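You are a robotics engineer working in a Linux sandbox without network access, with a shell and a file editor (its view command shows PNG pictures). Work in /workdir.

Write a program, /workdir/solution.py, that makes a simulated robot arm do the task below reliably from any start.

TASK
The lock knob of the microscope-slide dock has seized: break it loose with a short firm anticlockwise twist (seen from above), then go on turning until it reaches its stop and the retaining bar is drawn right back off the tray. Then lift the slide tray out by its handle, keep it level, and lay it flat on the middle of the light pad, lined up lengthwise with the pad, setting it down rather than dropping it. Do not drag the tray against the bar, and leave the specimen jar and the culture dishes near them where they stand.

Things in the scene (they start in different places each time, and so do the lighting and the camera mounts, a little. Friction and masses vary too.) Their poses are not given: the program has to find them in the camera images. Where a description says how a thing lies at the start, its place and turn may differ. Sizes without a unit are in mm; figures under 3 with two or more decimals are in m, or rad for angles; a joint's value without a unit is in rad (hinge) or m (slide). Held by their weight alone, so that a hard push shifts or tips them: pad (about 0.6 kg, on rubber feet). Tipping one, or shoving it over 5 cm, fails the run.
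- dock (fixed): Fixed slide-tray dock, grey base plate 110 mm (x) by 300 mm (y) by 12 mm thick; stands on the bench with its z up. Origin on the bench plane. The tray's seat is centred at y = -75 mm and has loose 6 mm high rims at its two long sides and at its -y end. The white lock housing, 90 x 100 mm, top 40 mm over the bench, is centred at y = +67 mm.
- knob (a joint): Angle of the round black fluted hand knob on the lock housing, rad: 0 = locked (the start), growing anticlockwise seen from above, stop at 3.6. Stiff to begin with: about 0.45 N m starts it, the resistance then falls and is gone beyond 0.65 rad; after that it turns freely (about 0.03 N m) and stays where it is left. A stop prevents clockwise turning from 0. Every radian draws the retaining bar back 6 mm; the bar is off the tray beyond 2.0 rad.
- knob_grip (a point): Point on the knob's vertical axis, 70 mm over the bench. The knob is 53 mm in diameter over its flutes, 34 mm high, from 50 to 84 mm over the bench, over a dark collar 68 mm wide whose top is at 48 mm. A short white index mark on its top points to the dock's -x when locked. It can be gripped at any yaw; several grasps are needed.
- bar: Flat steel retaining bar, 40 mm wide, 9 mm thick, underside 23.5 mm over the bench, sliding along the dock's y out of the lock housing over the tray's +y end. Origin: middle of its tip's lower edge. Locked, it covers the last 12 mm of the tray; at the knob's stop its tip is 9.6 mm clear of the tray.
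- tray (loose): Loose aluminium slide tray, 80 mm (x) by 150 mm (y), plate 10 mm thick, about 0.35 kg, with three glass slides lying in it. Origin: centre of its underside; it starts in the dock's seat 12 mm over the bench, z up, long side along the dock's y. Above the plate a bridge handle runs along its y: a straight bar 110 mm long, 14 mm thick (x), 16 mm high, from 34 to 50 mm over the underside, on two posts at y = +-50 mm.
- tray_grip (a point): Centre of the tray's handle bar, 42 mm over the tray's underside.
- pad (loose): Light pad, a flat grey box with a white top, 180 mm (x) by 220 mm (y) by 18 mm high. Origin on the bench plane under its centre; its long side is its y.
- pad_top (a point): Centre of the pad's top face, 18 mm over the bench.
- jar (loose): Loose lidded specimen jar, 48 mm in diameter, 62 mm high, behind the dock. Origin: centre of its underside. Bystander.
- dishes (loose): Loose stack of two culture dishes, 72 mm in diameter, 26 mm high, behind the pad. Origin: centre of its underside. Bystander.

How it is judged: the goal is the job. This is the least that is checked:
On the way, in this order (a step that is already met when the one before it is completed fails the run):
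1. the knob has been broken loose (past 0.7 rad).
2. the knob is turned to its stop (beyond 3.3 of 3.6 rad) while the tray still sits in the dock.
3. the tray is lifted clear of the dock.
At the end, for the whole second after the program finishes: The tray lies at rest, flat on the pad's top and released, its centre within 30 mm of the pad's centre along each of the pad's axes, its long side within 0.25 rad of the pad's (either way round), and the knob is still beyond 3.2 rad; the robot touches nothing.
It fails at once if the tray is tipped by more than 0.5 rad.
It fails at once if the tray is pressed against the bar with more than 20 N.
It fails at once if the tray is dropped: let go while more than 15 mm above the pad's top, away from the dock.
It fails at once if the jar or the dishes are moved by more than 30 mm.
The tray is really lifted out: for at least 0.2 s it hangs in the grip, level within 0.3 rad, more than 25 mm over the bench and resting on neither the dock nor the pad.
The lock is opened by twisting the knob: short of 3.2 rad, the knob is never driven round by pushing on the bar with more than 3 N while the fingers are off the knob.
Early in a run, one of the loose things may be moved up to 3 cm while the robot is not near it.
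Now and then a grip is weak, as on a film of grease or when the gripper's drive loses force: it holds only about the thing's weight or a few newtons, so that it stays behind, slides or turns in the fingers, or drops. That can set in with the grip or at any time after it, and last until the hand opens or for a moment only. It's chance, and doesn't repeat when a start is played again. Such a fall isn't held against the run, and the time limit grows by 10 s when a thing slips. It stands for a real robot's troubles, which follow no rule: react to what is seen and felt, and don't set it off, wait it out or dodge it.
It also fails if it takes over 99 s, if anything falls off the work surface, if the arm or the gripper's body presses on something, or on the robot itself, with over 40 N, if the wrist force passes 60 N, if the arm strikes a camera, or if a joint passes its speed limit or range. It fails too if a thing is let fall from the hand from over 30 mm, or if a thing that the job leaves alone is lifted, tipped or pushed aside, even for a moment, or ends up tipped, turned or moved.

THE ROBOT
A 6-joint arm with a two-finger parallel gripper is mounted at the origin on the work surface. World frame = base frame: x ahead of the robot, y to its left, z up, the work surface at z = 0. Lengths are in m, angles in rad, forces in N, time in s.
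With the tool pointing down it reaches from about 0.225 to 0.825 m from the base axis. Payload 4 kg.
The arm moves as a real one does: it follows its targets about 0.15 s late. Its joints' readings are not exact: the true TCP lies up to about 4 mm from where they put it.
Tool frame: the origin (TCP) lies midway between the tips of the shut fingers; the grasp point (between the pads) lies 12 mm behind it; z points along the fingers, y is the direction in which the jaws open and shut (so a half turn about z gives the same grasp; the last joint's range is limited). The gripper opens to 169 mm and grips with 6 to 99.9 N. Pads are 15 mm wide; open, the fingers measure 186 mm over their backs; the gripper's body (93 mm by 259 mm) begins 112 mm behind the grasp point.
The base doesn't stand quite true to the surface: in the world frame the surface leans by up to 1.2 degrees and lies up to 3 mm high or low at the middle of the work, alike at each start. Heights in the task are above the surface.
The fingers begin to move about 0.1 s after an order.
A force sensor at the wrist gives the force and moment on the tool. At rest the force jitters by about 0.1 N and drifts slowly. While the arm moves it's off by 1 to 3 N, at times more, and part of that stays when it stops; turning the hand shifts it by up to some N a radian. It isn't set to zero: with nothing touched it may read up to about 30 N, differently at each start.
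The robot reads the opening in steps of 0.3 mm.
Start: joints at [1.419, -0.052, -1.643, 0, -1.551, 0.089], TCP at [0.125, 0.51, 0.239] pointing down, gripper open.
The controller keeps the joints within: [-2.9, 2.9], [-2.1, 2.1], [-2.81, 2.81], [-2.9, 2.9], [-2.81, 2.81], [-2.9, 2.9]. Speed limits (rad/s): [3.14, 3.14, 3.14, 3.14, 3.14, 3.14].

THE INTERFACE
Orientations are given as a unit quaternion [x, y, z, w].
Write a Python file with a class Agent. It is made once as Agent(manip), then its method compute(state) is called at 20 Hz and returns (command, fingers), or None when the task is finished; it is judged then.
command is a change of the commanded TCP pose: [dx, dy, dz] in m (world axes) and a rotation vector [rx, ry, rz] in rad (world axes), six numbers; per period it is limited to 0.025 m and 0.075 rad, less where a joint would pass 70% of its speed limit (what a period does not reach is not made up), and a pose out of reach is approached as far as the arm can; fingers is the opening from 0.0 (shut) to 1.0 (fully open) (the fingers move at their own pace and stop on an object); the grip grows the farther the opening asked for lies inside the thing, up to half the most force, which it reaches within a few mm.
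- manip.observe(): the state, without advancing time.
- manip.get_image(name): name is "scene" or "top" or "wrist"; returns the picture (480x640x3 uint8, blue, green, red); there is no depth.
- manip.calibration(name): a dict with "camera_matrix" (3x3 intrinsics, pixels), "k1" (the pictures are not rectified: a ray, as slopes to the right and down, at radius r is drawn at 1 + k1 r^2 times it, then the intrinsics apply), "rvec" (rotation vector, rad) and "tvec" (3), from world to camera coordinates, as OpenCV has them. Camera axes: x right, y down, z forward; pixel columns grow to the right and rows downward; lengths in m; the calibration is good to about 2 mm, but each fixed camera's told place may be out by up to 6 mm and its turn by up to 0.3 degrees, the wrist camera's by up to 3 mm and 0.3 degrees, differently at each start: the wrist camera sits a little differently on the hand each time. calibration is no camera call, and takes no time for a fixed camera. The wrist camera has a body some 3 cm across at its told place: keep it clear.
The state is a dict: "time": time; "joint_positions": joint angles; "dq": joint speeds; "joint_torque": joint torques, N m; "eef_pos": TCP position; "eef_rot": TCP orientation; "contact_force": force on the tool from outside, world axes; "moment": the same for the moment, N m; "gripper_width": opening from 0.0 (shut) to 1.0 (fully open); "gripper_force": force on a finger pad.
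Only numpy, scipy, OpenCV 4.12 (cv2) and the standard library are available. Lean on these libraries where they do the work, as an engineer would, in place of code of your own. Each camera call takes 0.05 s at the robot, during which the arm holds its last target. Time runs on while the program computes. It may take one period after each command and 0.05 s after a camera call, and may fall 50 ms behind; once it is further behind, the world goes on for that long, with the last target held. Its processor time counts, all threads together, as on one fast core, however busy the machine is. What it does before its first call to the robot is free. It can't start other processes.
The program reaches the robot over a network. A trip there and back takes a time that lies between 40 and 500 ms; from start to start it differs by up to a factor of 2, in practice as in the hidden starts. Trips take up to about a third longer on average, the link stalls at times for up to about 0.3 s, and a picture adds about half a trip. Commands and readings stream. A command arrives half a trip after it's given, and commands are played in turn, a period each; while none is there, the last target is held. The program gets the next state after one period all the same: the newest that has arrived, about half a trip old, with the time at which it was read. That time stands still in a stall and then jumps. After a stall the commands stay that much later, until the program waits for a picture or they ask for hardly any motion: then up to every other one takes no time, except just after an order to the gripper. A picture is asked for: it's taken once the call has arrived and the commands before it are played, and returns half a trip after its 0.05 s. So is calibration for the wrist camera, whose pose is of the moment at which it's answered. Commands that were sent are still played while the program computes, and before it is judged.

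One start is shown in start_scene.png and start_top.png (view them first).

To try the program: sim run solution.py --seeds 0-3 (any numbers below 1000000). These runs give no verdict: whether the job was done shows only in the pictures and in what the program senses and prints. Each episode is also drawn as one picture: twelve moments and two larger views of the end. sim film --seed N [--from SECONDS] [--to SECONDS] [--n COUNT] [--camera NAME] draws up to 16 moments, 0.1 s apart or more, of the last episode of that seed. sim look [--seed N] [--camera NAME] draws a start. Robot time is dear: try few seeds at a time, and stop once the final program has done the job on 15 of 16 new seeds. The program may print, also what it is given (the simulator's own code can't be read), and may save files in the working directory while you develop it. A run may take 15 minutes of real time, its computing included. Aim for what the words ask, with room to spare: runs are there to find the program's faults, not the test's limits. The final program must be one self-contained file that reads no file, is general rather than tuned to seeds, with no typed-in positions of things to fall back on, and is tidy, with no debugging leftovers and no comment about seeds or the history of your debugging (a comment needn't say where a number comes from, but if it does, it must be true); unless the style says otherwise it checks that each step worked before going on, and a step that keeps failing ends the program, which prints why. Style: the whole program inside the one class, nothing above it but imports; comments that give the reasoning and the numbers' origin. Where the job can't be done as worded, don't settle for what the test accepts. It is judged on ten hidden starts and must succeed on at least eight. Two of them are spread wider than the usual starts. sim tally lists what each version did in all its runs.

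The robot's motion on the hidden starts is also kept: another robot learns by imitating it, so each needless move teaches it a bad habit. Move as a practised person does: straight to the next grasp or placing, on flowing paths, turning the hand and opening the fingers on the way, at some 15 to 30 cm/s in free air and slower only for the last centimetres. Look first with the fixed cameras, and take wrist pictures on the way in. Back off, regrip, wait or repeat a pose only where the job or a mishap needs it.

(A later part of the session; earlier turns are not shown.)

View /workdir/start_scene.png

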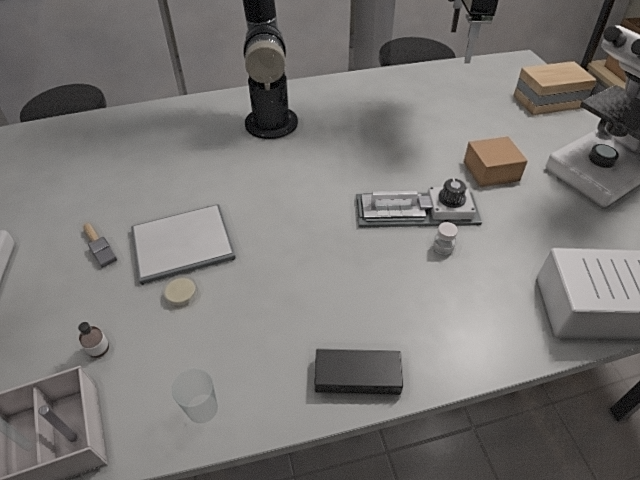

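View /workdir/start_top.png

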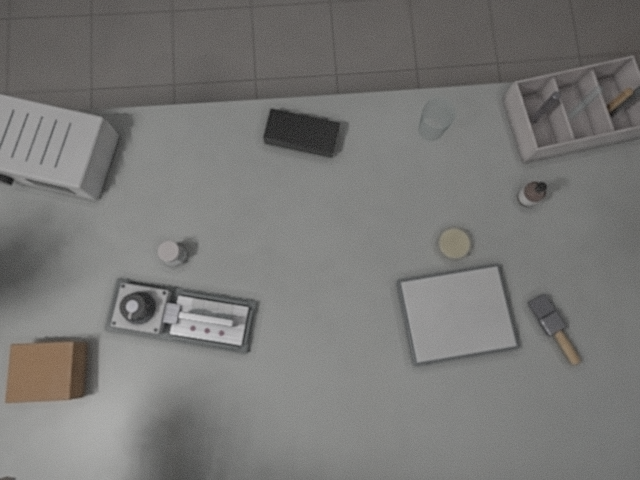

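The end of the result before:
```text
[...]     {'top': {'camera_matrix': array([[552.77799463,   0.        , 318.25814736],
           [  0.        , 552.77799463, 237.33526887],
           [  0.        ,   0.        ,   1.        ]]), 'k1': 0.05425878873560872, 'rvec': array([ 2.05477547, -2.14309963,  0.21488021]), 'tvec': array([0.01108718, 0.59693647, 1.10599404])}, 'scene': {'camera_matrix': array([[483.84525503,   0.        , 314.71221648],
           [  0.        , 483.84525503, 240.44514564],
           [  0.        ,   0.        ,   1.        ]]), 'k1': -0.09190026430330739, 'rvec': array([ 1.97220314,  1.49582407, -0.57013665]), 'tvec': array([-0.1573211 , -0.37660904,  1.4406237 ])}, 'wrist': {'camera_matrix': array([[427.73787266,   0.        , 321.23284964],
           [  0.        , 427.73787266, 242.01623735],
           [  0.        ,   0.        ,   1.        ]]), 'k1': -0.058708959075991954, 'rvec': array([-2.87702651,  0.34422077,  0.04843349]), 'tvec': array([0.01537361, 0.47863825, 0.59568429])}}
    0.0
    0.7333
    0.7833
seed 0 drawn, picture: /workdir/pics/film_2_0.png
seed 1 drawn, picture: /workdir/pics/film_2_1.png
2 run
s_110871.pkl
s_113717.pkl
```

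```bash
cd /workdir; cat > a.py <<'E'
import pickle,numpy as np,cv2,glob
from scipy.spatial.transform import Rotation as R
np.set_printoptions(precision=4,suppress=True)
for f in glob.glob('data/s_*.pkl'):
    d=pickle.load(open(f,'rb'))
    for c in ('top','scene','wrist'):
        k=d[c][1]; Rc=R.from_rotvec(k['rvec']).as_matrix(); C=-Rc.T@k['tvec']; print(c,C,'axis',Rc[2])
    st=d['st']; Rt=R.from_quat(st['eef_rot']).as_matrix(); print(Rt)
    print('cam in tool',Rt.T@(C-st['eef_pos'])); print(Rt.T@Rc.T)
im=d['top'][0]
cv2.imwrite('m.png',np.vstack([cv2.resize(cv2.imread('start_top.png')[260:370,90:280],None,fx=6,fy=6,interpolation=cv2.INTER_CUBIC),cv2.resize(cv2.imread('start_scene.png')[160:270,320:510],None,fx=6,fy=6,interpolation=cv2.INTER_CUBIC)]))
E
python3 a.py
```

View /workdir/m.png

View /workdir/pics/film_2_0.png

```text
top [ 0.3425 -0.0258  1.209 ] axis [ 0.2171  0.01   -0.9761]
scene [ 1.2478 -0.2065  0.8015] axis [-0.6512  0.1982 -0.7326]
wrist [0.1309 0.5952 0.4613] axis [-0.0613 -0.2356 -0.9699]
[[ 0.237   0.9715 -0.0035]
 [ 0.9715 -0.237   0.0001]
 [-0.0007 -0.0034 -1.    ]]
cam in tool [ 0.0844 -0.0133 -0.2242]
[[ 0.0006 -0.9701 -0.2427]
 [ 1.      0.0008 -0.0004]
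 [ 0.0006 -0.2427  0.9701]]
top [ 0.3609 -0.0358  1.1871] axis [ 0.2104  0.0074 -0.9776]
scene [ 1.2447 -0.1833  0.8386] axis [-0.6382  0.1668 -0.7516]
wrist [0.1309 0.5952 0.4613] axis [-0.0613 -0.2356 -0.9699]
[[ 0.237   0.9715 -0.0035]
 [ 0.9715 -0.237   0.0001]
 [-0.0007 -0.0034 -1.    ]]
cam in tool [ 0.0844 -0.0133 -0.2241]
[[ 0.0006 -0.9701 -0.2427]
 [ 1.      0.0007 -0.0004]
 [ 0.0006 -0.2427  0.9701]]
```

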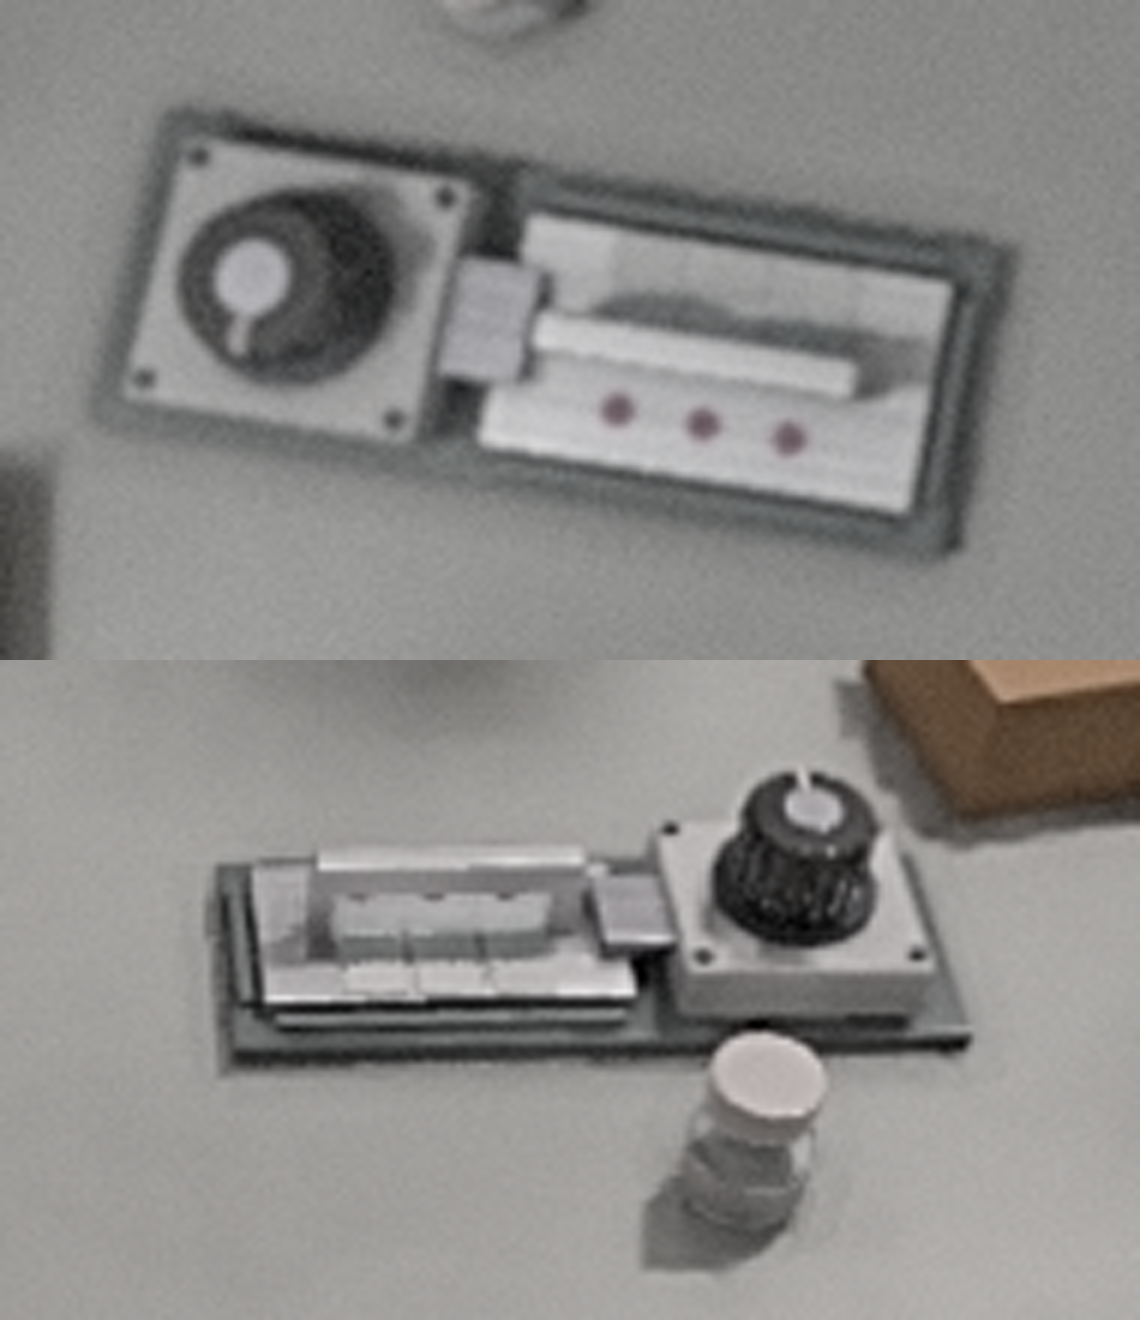

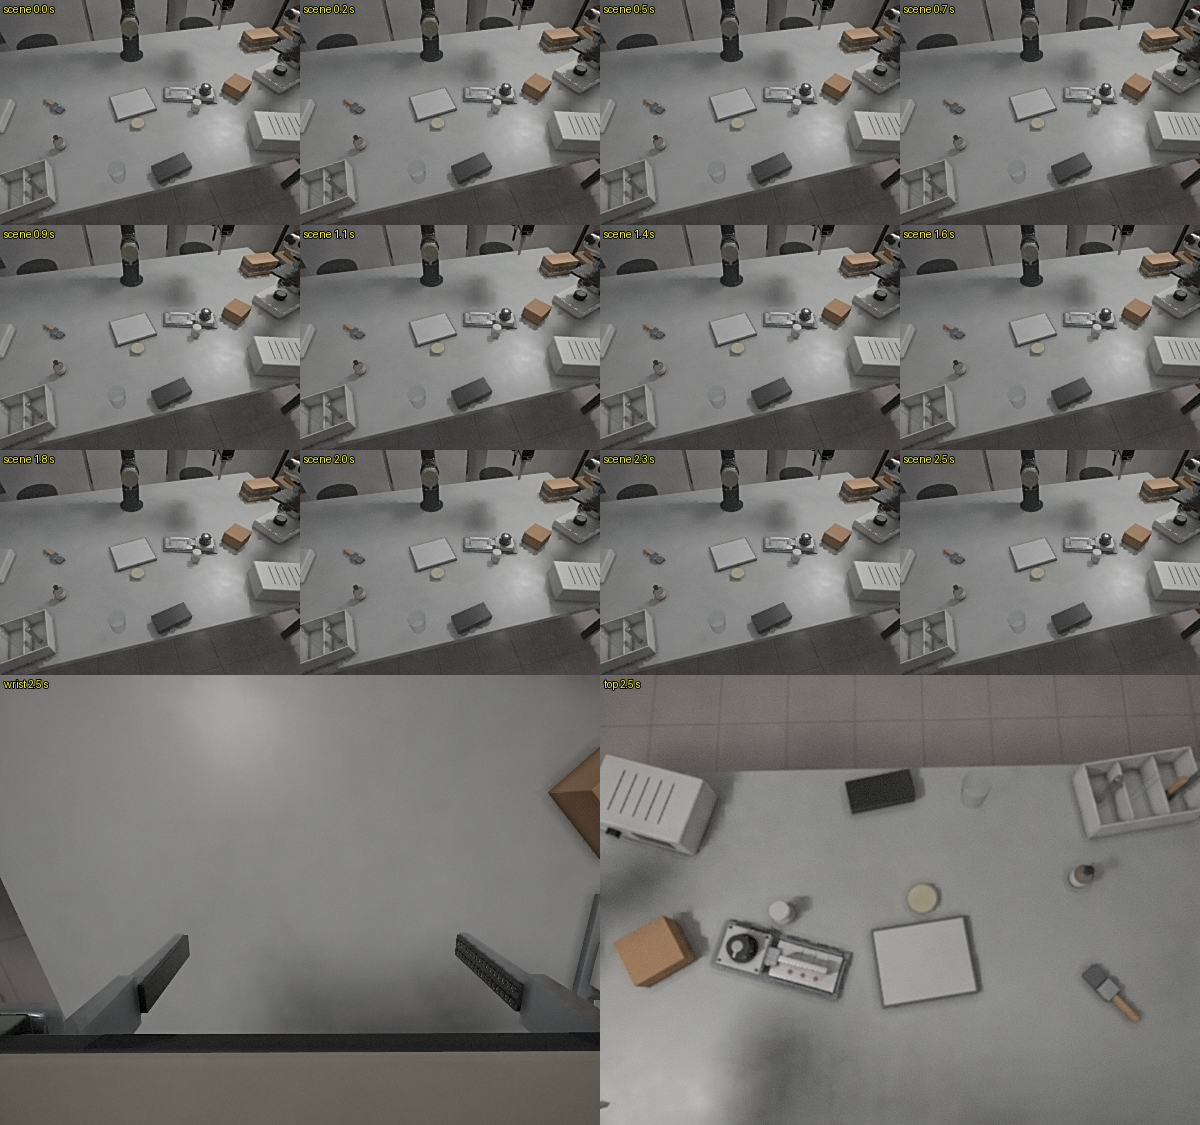

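```bash
cd /workdir; cat > util.py <<'E'
import numpy as np, cv2, pickle
from scipy.spatial.transform import Rotation as R
np.set_printoptions(precision=4,suppress=True,linewidth=160)
def cam(k):
    return dict(K=np.array(k['camera_matrix']),k1=k['k1'],R=R.from_rotvec(k['rvec']).as_matrix(),t=np.array(k['tvec']))
def proj(c,P):
    q=P@c['R'].T+c['t']; u=q[...,:2]/q[...,2:]; u=u*(1+c['k1']*(u**2).sum(-1,keepdims=True))
    return u*c['K'][0,0]+c['K'][:2,2]
def back(c,px,z):
    u=cv2.undistortPoints(np.array(px,float).reshape(-1,1,2),c['K'],np.array([c['k1'],0,0,0])).reshape(-1,2)
    d=np.c_[u,np.ones(len(u))]@c['R']; C=-c['R'].T@c['t']
    return C+d*((z-C[2])/d[:,2:])
def rect(im,c,z,x0,x1,y0,y1,s,T=np.eye(4)):
    X,Y=np.meshgrid(np.arange(x0,x1,s),np.arange(y0,y1,s),indexing='ij')
    P=np.stack([X,Y,0*X+z],-1)@T[:3,:3].T+T[:3,3]
    p=proj(c,P).astype(np.float32)
    return cv2.remap(im,p[...,0],p[...,1],cv2.INTER_CUBIC)
E
cat > a.py <<'E'
from util import *
d=pickle.load(open('data/s_113717.pkl','rb'))
c=cam(d['top'][1]); im=d['top'][0]
print(back(c,[[141,272]],.084)); print(back(c,[[134,247],[112,291],[235,322],[250,275]],.012))
print(back(c,[[274,254],[366,242],[378,317],[283,331]],.018))
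print(back(c,[[0,0],[639,0],[0,479],[639,479]],.0))
cv2.imwrite('m.png',np.vstack([rect(d[n][0],cam(d[n][1]),.02,.25,.75,-.3,.6,.0008) for n in ('top','scene')]))
E
python3 a.py
```

View /workdir/m.png

```text
[[0.5369 0.3307 0.084 ]]
[[0.6035 0.372  0.012 ]
 [0.5094 0.4139 0.012 ]
 [0.4365 0.1528 0.012 ]
 [0.5352 0.1215 0.012 ]]
[[ 0.5784  0.0691  0.018 ]
 [ 0.5993 -0.1296  0.018 ]
 [ 0.4385 -0.1477  0.018 ]
 [ 0.4147  0.0515  0.018 ]]
[[ 1.2127  0.7129  0.    ]
 [ 1.1613 -0.7887  0.    ]
 [ 0.1462  0.6132  0.    ]
 [ 0.118  -0.6388  0.    ]]
```

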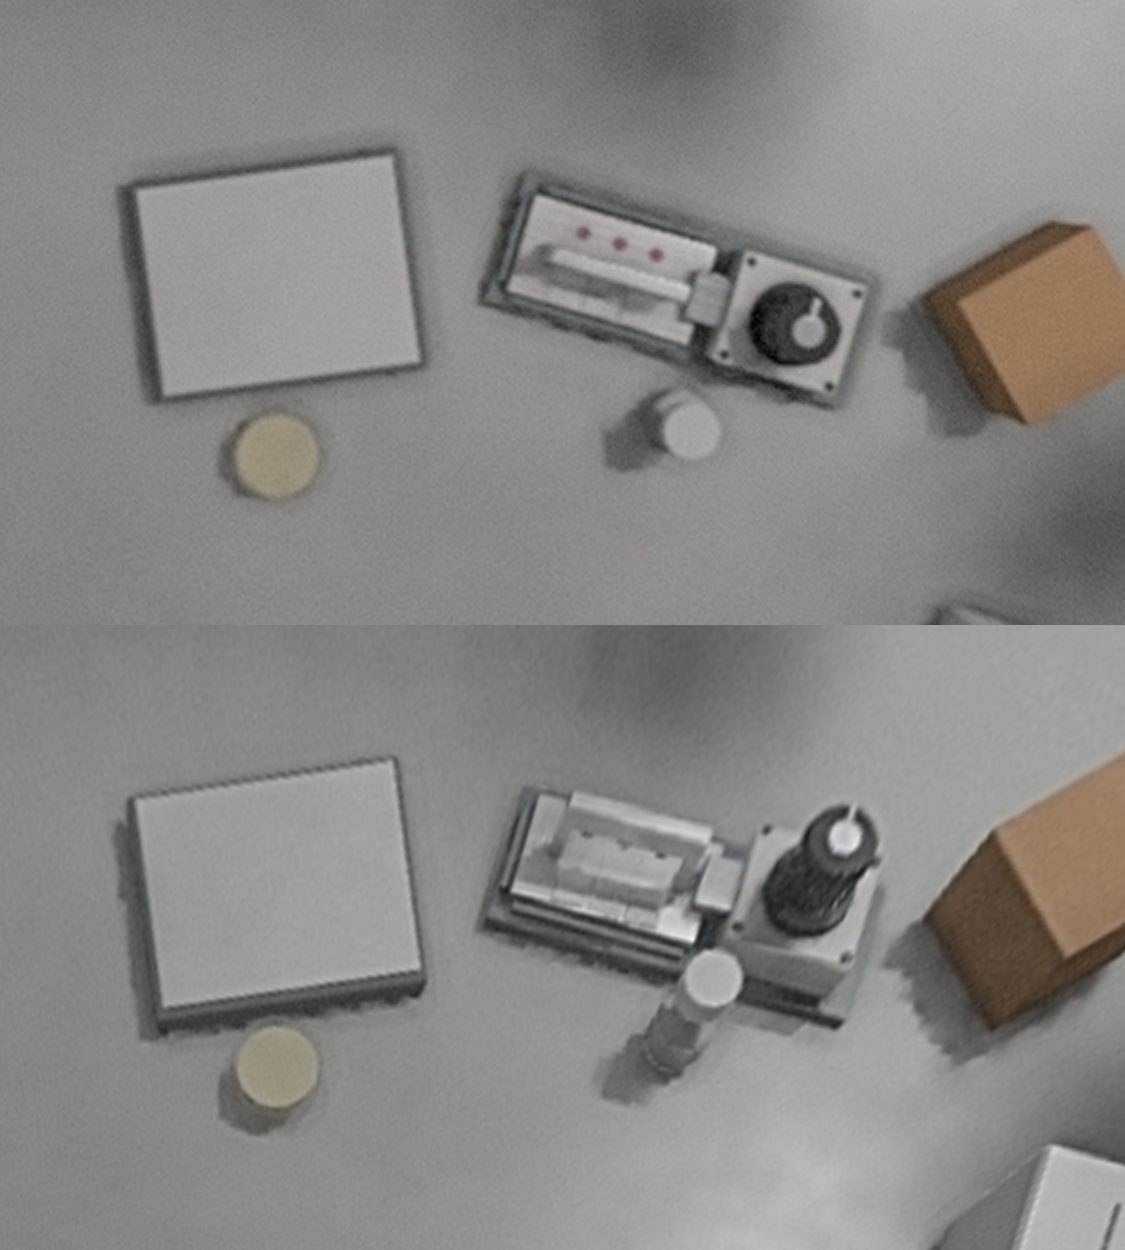

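```bash
cd /workdir; cat > pbase.py <<'E'
import numpy as np, cv2, pickle
from scipy.spatial.transform import Rotation as R
class Base:
    def __init__(s,m):
        s.m=m; s.g=None; s.log=[]; s.pics=[]; s.f=1.0
    def compute(s,st):
        s.st=st
        if s.g is None:
            s.p=np.array(st['eef_pos']); s.r=R.from_quat(st['eef_rot']); M=s.r.as_matrix(); s.yaw=np.arctan2(M[1,0],M[0,0]); s.g=s.run()
        try: p,yaw=next(s.g)
        except StopIteration:
            pickle.dump((s.log,s.pics),open('/workdir/data/'+s.name+'.pkl','wb')); return None
        r=R.from_euler('z',yaw)*R.from_euler('x',np.pi)
        c=np.r_[p-s.p,(r*s.r.inv()).as_rotvec()]; s.p=np.array(p); s.r=r; s.yaw=yaw
        s.log.append(dict(st,p=s.p,yaw=yaw,f=s.f))
        return c,s.f
    def go(s,p,yaw,v=.25,w=1.3):
        p0,y0=s.p.copy(),s.yaw; p=np.array(p)
        n=int(max(np.linalg.norm(p-p0)/v,abs(yaw-y0)/w)*1.57*20)+3
        for i in range(1,n+1):
            a=.5-.5*np.cos(np.pi*i/n); yield p0+a*(p-p0),y0+a*(yaw-y0)
    def wait(s,n):
        for i in range(n): yield s.p,s.yaw
    def pic(s,c='wrist'):
        t0=s.m.observe()['time']; im=s.m.get_image(c); st=s.m.observe(); k=s.m.calibration(c)
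        s.pics.append(dict(c=c,im=im,k=k,st=st,st2=s.m.observe(),t0=t0,p=s.p,yaw=s.yaw))
E
(cat pbase.py; cat <<'E'
class Agent(Base):
    name='p1'
    def run(s):
        s.pic(); K=np.array([.537,.331,0]); dy=-.272; Z=np.array([0,0,1.])
        s.f=.5
        for yaw,z in ((dy-2.03,.16),(dy-2.03,.11),(dy-.8,.11),(dy+.4,.11),(dy+1.57,.11)):
            yield from s.go(K+Z*z,yaw); 
            if z>.15: s.pic()
            yield from s.wait(8); s.pic()
        T=K+.142*np.array([np.sin(dy),-np.cos(dy),0]); s.f=.3
        yield from s.go(T+Z*.11,dy+1.57); yield from s.wait(8); s.pic(); s.pic('top'); s.pic('scene')
        yield from s.go([.508,-.039,.14],1.67); yield from s.wait(8); s.pic(); s.pic('top')
        s.f=0; yield from s.wait(25); s.pic()
E
) > probe1.py; sim run probe1.py --seeds 0
cat > a.py <<'E'
from util import *
log,pics=pickle.load(open('data/p1.pkl','rb'))
I=[p['im'] for p in pics]; print(len(I))
cv2.imwrite('m.png',np.vstack([np.hstack([I[i] for i in r]) for r in ((1,3),(4,6),(7,8))]))
cv2.imwrite('m2.png',np.vstack([np.hstack([I[i] for i in r]) for r in ((9,10),(11,12))]))
for p in pics:
    M=R.from_quat(p['st']['eef_rot']).as_matrix()
    print(p['c'],round(p['t0'],2),round(p['st']['time'],2),round(p['st2']['time'],2),(p['st']['eef_pos']-p['p'])*1e3,round(np.arctan2(M[1,0],M[0,0])-p['yaw'],4),M[:2,2],p['st']['joint_positions'][[0,5]],p['st']['contact_force'],p['st']['moment'],p['st']['gripper_width'])
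print([ (round(l['time'],2),round(l['gripper_width'],3)) for l in log[:20]])
E
python3 a.py
```

View /workdir/m.png

View /workdir/m2.png

```text
seed 0: ran (22.54 s)
  peaks (forces smoothed over 0.04 s; joint_speed as a share of its limit): {'wrist_N': 1.77, 'joint_speed': 0.38}
seed 0 drawn, picture: /workdir/pics/film_3_0.png
1 run
13
wrist 0.0 0.19 0.33 [-0.0167  0.0007 -0.027 ] -0.0 [-0.0035  0.0001] [1.4203 0.0887] [  3.827    7.3406 -12.2074] [ 0.1954 -0.2276 -0.0924] 0.9992902767920511
wrist 4.83 5.11 5.25 [ 5.4033 -6.0199  1.2869] 0.0163 [-0.0068  0.0069] [0.6075 2.8919] [ -2.6987  -6.4452 -12.5978] [-0.1248  0.145  -0.0502] 0.49964513839602553
wrist 5.65 5.91 6.06 [ 5.079  -4.345   1.2339] 0.0176 [-0.0076  0.0084] [0.6089 2.8917] [ -2.3538  -6.1617 -12.4257] [-0.1171  0.1497 -0.0573] 0.49964513839602553
wrist 6.92 7.19 7.33 [ 5.3569 -4.8275  1.406 ] 0.0158 [-0.0076  0.0082] [0.6082 2.8918] [ -2.3954  -6.115  -12.1282] [-0.1109  0.1445 -0.0465] 0.49964513839602553
wrist 9.33 9.61 9.75 [ 5.5069 -4.8855  1.0727] 0.0054 [-0.0099 -0.0039] [0.6133 1.6793] [  6.6515  -6.8321 -12.1412] [-0.2482 -0.1033 -0.0743] 0.49964513839602553
wrist 11.69 11.97 12.12 [ 5.4995 -4.8658  1.3387] 0.0088 [ 0.0002 -0.011 ] [0.6205 0.4858] [ 10.0982   1.1124 -12.2991] [-0.0385 -0.2988 -0.0893] 0.49964513839602553
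wrist 14.07 14.35 14.49 [ 5.2309 -4.7709  1.3095] 0.0096 [ 0.0101 -0.0046] [ 0.6212 -0.6841] [  3.8728   7.3715 -12.1161] [ 0.2019 -0.1985 -0.0705] 0.49964513839602553
wrist 15.88 16.17 16.31 [ 4.9196 -3.5147  1.1433] 0.0114 [ 0.0098 -0.0035] [ 0.4538 -0.8537] [  4.0179   7.168  -12.1612] [ 0.1892 -0.2001 -0.08  ] 0.29978708303761537
top 16.31 16.57 16.57 [ 5.3017 -4.6149  1.2172] 0.0093 [ 0.0099 -0.0035] [ 0.4517 -0.8537] [  3.8865   7.4482 -12.2425] [ 0.2018 -0.2024 -0.0715] 0.29978708303761537
scene 16.57 16.83 16.83 [ 5.3709 -4.7509  1.2235] 0.0087 [ 0.0099 -0.0034] [ 0.4514 -0.8533] [  3.8758   7.5268 -12.2877] [ 0.2051 -0.1913 -0.0745] 0.29978708303761537
wrist 18.83 19.11 19.25 [ 5.473  -3.8078  1.1561] 0.0105 [0.011  0.0003] [ 0.0071 -1.6734] [  1.1482   6.9886 -12.1924] [ 0.2145 -0.1122 -0.0711] 0.29978708303761537
top 19.25 19.51 19.51 [ 5.4436 -4.6259  1.2414] 0.009 [0.0109 0.0002] [ 0.0056 -1.6735] [  1.159    7.3074 -12.2948] [ 0.2533 -0.1151 -0.0644] 0.29978708303761537
wrist 20.76 21.04 21.18 [ 5.4231 -4.8555  1.2158] 0.0086 [0.0108 0.0002] [ 0.0051 -1.6736] [  1.1698   7.5245 -12.1879] [ 0.2469 -0.1159 -0.0749] 0.0031227821149751598
[(0.0, 0.999), (0.39, 0.999), (0.44, 0.999), (0.49, 0.999), (0.54, 0.999), (0.58, 0.999), (0.63, 0.968), (0.69, 0.896), (0.74, 0.826), (0.79, 0.753), (0.83, 0.69), (0.89, 0.604), (0.94, 0.539), (0.99, 0.514), (1.04, 0.504), (1.08, 0.501), (1.14, 0.501), (1.18, 0.5), (1.24, 0.5), (1.29, 0.5)]
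```

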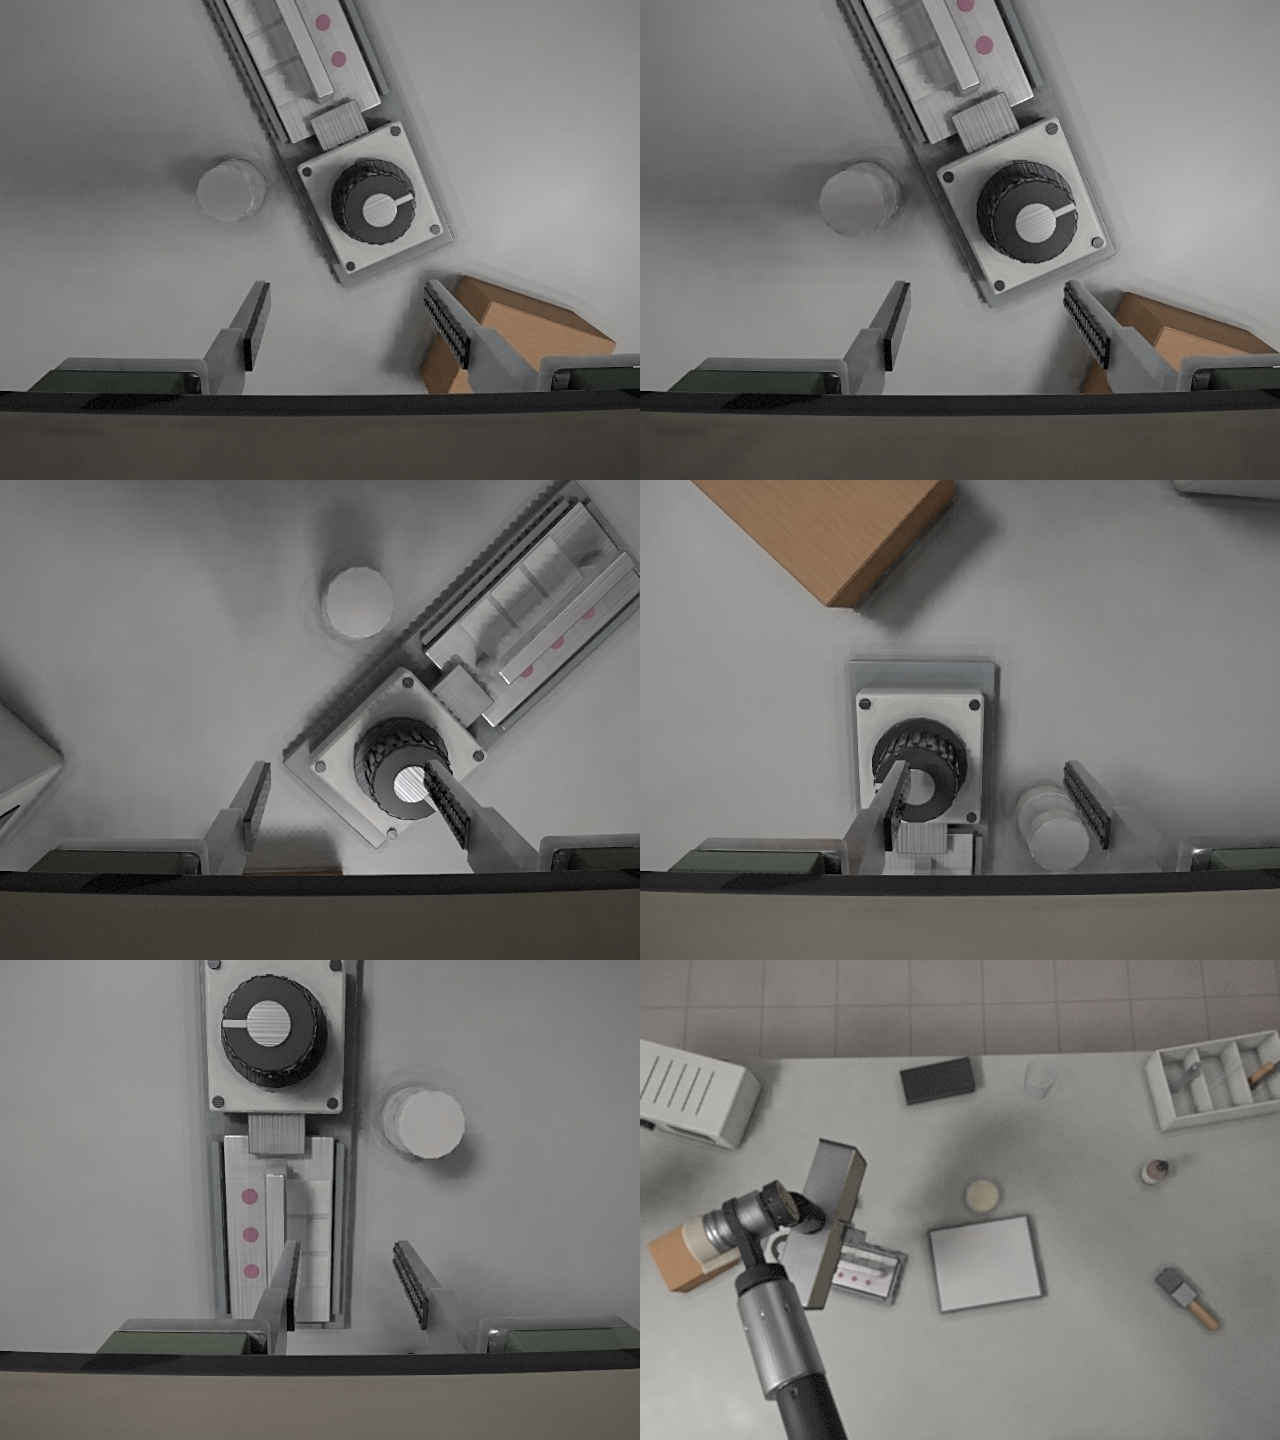

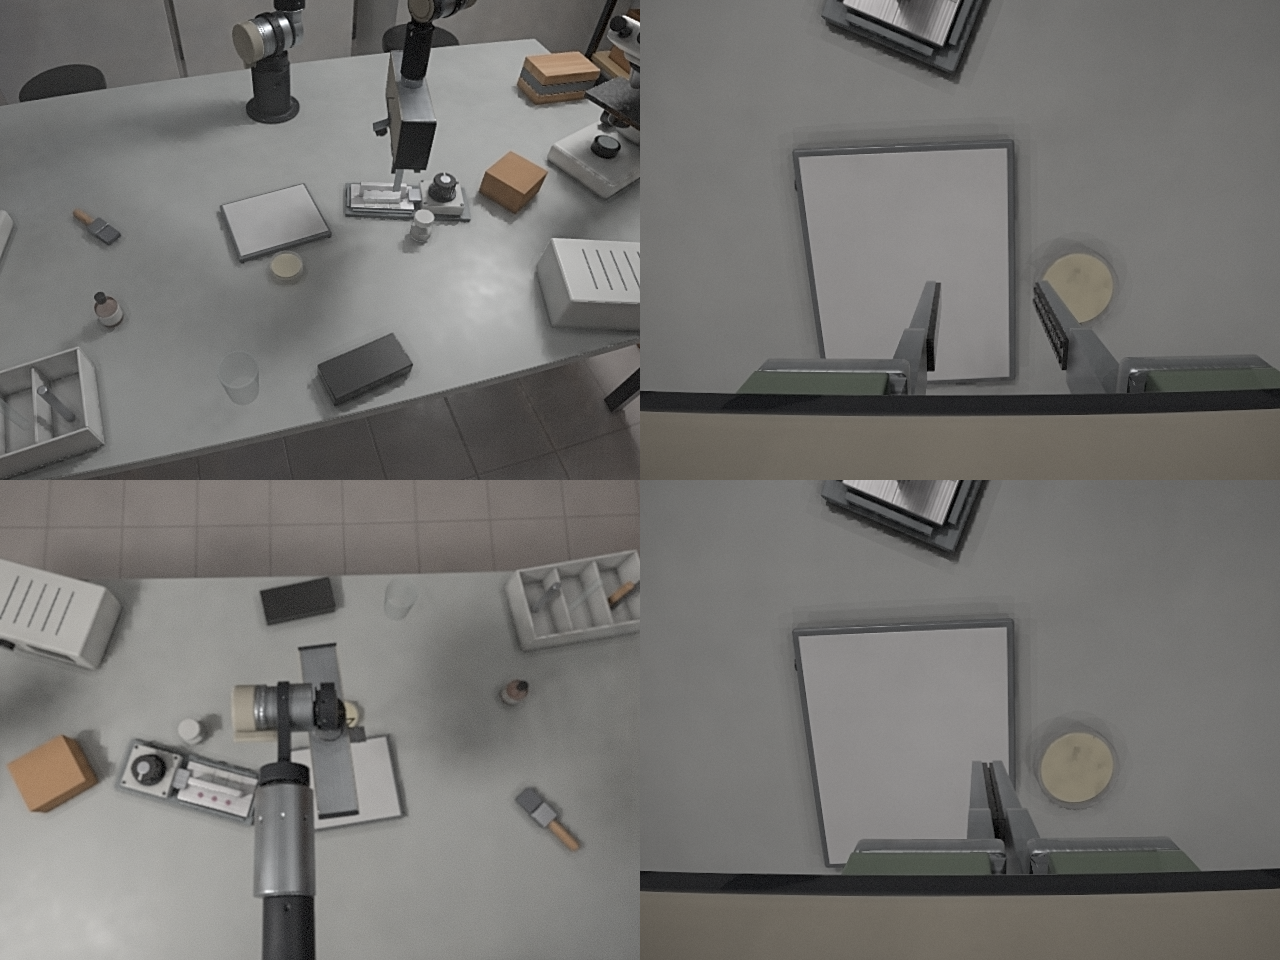

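```bash
cd /workdir; cat > a.py <<'E'
from util import *
log,pics=pickle.load(open('data/p1.pkl','rb'))
d1=pickle.load(open('data/s_110871.pkl','rb'))
out=[]
for im,k,st in ((pics[0]['im'],pics[0]['k'],pics[0]['st']),(d1['wrist'][0],d1['wrist'][1],d1['st'])):
    c=cam(k); Rt=R.from_quat(st['eef_rot']).as_matrix(); row=[]
    for s,x0 in ((-1,120),(1,480)):
        z=cv2.resize(cv2.convertScaleAbs(im[270:380,x0:x0+100],alpha=1.8),None,fx=6,fy=6,interpolation=cv2.INTER_CUBIC)
        for x in (-.0075,.0075):
            for zz in (0,-.05):
                p=proj(c,st['eef_pos']+Rt@[x,s*.0845,zz]); q=((p-[x0,270]+.5)*6).astype(int); cv2.circle(z,tuple(map(int,q)),3,(0,0,255),-1)
        row.append(z)
    out.append(np.hstack(row))
cv2.imwrite('m.png',np.vstack(out))
cv2.imwrite('m2.png',cv2.resize(pics[7]['im'][0:400,170:480],None,fx=3.5,fy=3.5,interpolation=cv2.INTER_CUBIC))
E
python3 a.py
```

View /workdir/m.png

View /workdir/m2.png

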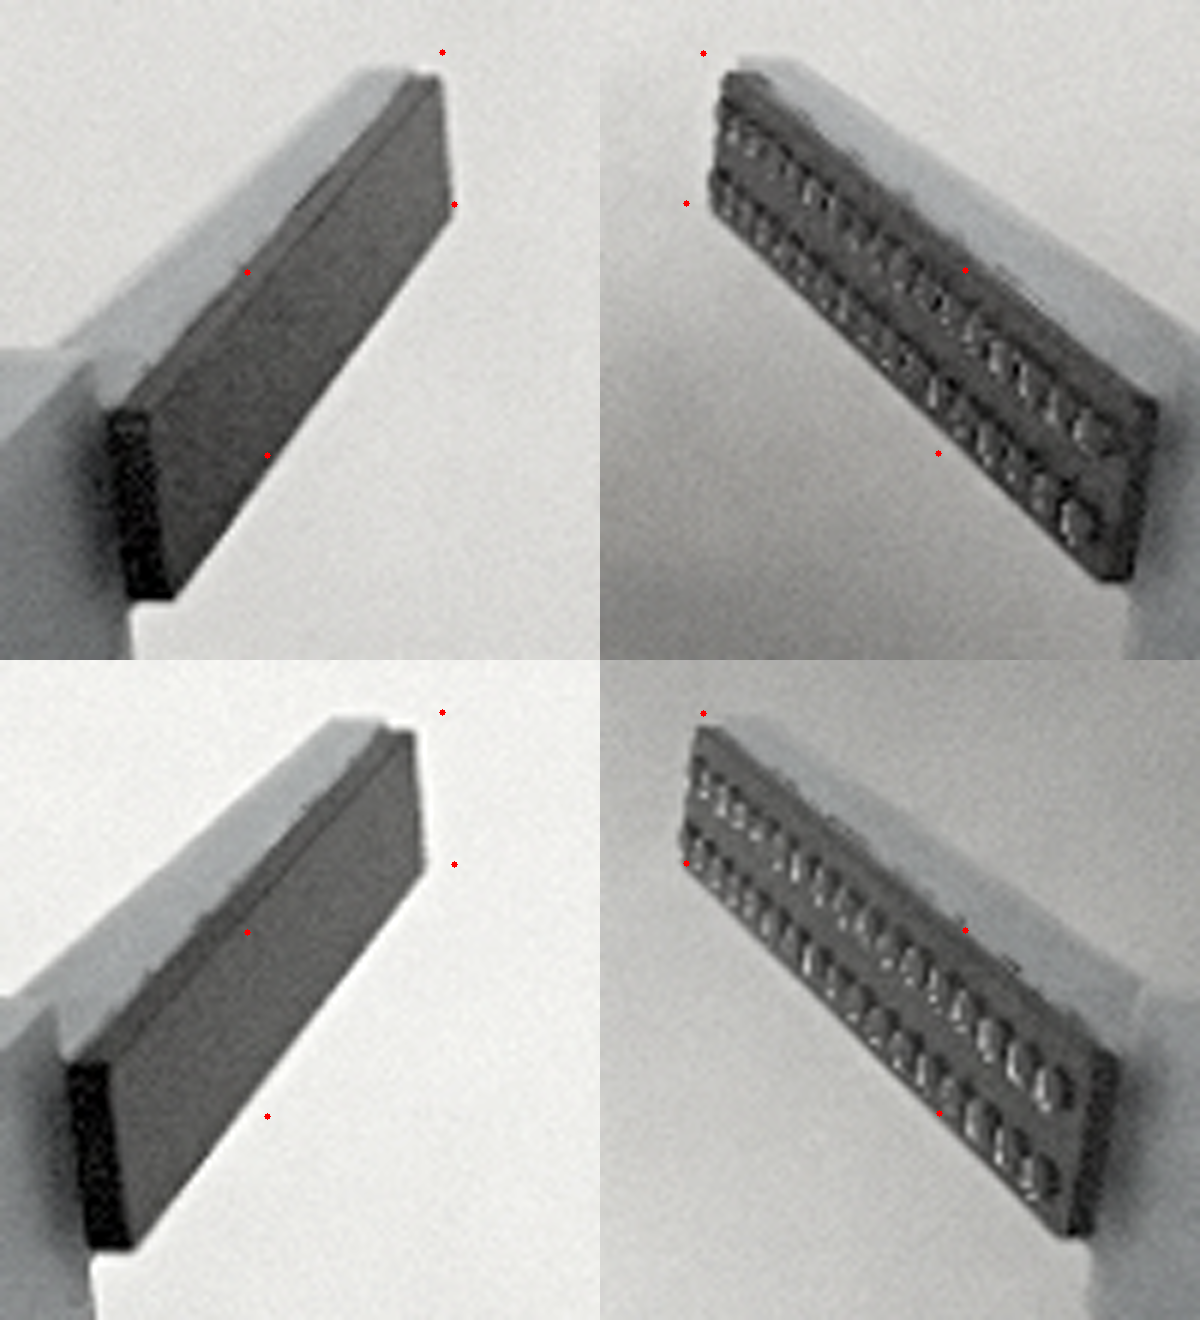

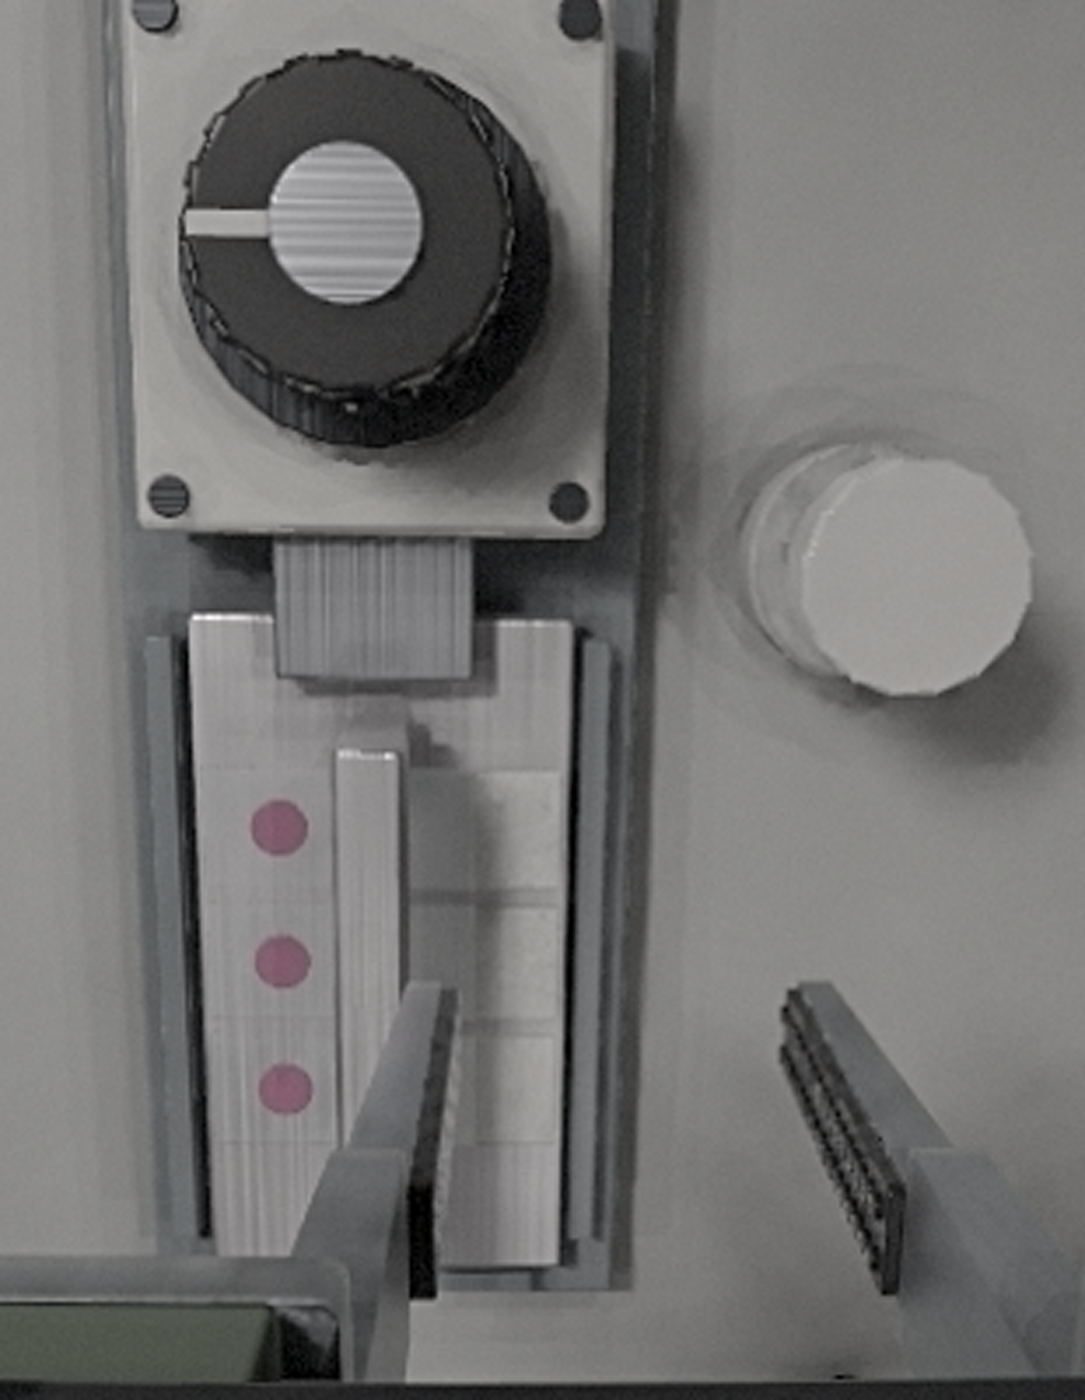

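```bash
cd /workdir; cat >> util.py <<'E'
from scipy.ndimage import map_coordinates
from scipy.optimize import least_squares
def pose(x,y,z,yaw,rx=0,ry=0):
    T=np.eye(4); T[:3,:3]=(R.from_rotvec([rx,ry,0])*R.from_euler('z',yaw)).as_matrix(); T[:3,3]=x,y,z; return T
def tf(T,P): return P@T[:3,:3].T+T[:3,3]
def circ(x,y,z,r,sign,n=24):
    a=np.arange(n)*2*np.pi/n; N=np.c_[np.cos(a),np.sin(a),0*a]
    return np.hstack([[x,y,z]+r*N,np.c_[-N[:,1],N[:,0],0*a],sign*N])
def seg(a,b,N,n=10):
    a,b=np.array(a,float),np.array(b,float); t=(b-a)/np.linalg.norm(b-a)
    return np.hstack([np.linspace(a,b,n),np.tile(t,(n,1)),np.tile(N,(n,1))])
def find(g,c,T,E,rng):
    p=proj(c,tf(T,E[:,:3])); t=proj(c,tf(T,E[:,:3]+1e-3*E[:,3:6]))-p; b=proj(c,tf(T,E[:,:3]+1e-3*E[:,6:9]))-p
    n=t[:,::-1]*[1,-1]; n/=np.linalg.norm(n,axis=1,keepdims=True); n*=np.sign((n*b).sum(1))[:,None]
    s=np.arange(-rng-1,rng+1.1,.5); q=p[:,None]+s[:,None]*n[:,None]
    v=map_coordinates(g,[q[...,1],q[...,0]],order=1,cval=np.nan); d=np.nan_to_num(v[:,2:]-v[:,:-2]); s=s[1:-1]
    i=d[:,1:-1].argmax(1)+1; r=np.arange(len(i)); a,m,z=d[r,i-1],d[r,i],d[r,i+1]
    o=s[i]+.25*np.clip((a-z)/np.minimum(a-2*m+z,-1e-6),-1,1)
    return p+o[:,None]*n,n,m
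def gray(im): return cv2.GaussianBlur(cv2.cvtColor(im,cv2.COLOR_BGR2GRAY).astype(np.float32),(0,0),.8)
def toolT(st):
    T=np.eye(4); T[:3,:3]=R.from_quat(st['eef_rot']).as_matrix(); T[:3,3]=st['eef_pos']; return T
E
cat > a.py <<'E'
from util import *
log,pics=pickle.load(open('data/p1.pkl','rb'))
p=pics[7]; c=cam(p['k'])
f=lambda a:np.array(a)/3.5+[170,0]-.36
S=back(c,f([[153,12],[580,17],[168,495],[568,501]]),.041); print(S); C=S.mean(0)
v=S[0]+S[1]-S[2]-S[3]; yaw=np.arctan2(v[1],v[0])-np.pi/2; print(C,yaw)
T=pose(C[0],C[1],0,yaw)@pose(0,-.067,0,0); print(T[:3,3]); Ti=np.linalg.inv(T)
print(tf(Ti,S)); print('cap',tf(Ti,back(c,f([[346,222],[346,141],[423,222],[186,222]]),.085)))
print('spots',tf(Ti,back(c,f([[279,827],[282,960],[285,1089],[307,827]]),.023)))
print('tray',tf(Ti,back(c,f([[190,614],[574,620],[558,1264]]),.022)))
print('handle',tf(Ti,back(c,f([[336,748],[400,750]]),.062)))
print('bar',tf(Ti,back(c,f([[277,678],[471,680]]),.0325)))
print('plate',tf(Ti,back(c,f([[630,1290]]),.012)))
p=pics[6]; c=cam(p['k']); print(tf(Ti,back(c,[[210,180],[357,182]],.012)))
p=pics[10]; c=cam(p['k']); Q=back(c,[[158,155],[368,148],[371,378],[153,150],[374,140]],.018);print(np.linalg.norm(Q[0]-Q[1]),np.linalg.norm(Q[1]-Q[2]),np.linalg.norm(Q[3]-Q[4]))
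E
python3 a.py
```

```text
[[0.4688 0.3725 0.041 ]
 [0.5431 0.3514 0.041 ]
 [0.4453 0.2897 0.041 ]
 [0.5191 0.2686 0.041 ]]
[0.4941 0.3206 0.041 ] -0.2792808950678203
[0.4756 0.2561 0.    ]
[[-0.0386  0.11    0.041 ]
 [ 0.0386  0.1102  0.041 ]
 [-0.0384  0.0239  0.041 ]
 [ 0.0384  0.0239  0.041 ]]
cap [[ 0.001   0.0672  0.085 ]
 [ 0.001   0.0793  0.085 ]
 [ 0.0131  0.0674  0.085 ]
 [-0.0243  0.067   0.085 ]]
spots [[-0.0213 -0.0456  0.023 ]
 [-0.0213 -0.0755  0.023 ]
 [-0.0214 -0.106   0.023 ]
 [-0.0153 -0.0455  0.023 ]]
tray [[-0.039  -0.0006  0.022 ]
 [ 0.0409 -0.0006  0.022 ]
 [ 0.0409 -0.1495  0.022 ]]
handle [[-0.0042 -0.0211  0.062 ]
 [ 0.0077 -0.0213  0.062 ]]
bar [[-0.0195 -0.0123  0.0325]
 [ 0.0199 -0.0121  0.0325]]
plate [[ 0.0589 -0.162   0.012 ]]
[[-0.0522  0.1359  0.012 ]
 [ 0.0587  0.1359  0.012 ]]
0.16817653690525763 0.20603032446197672 0.1766011143648529
```

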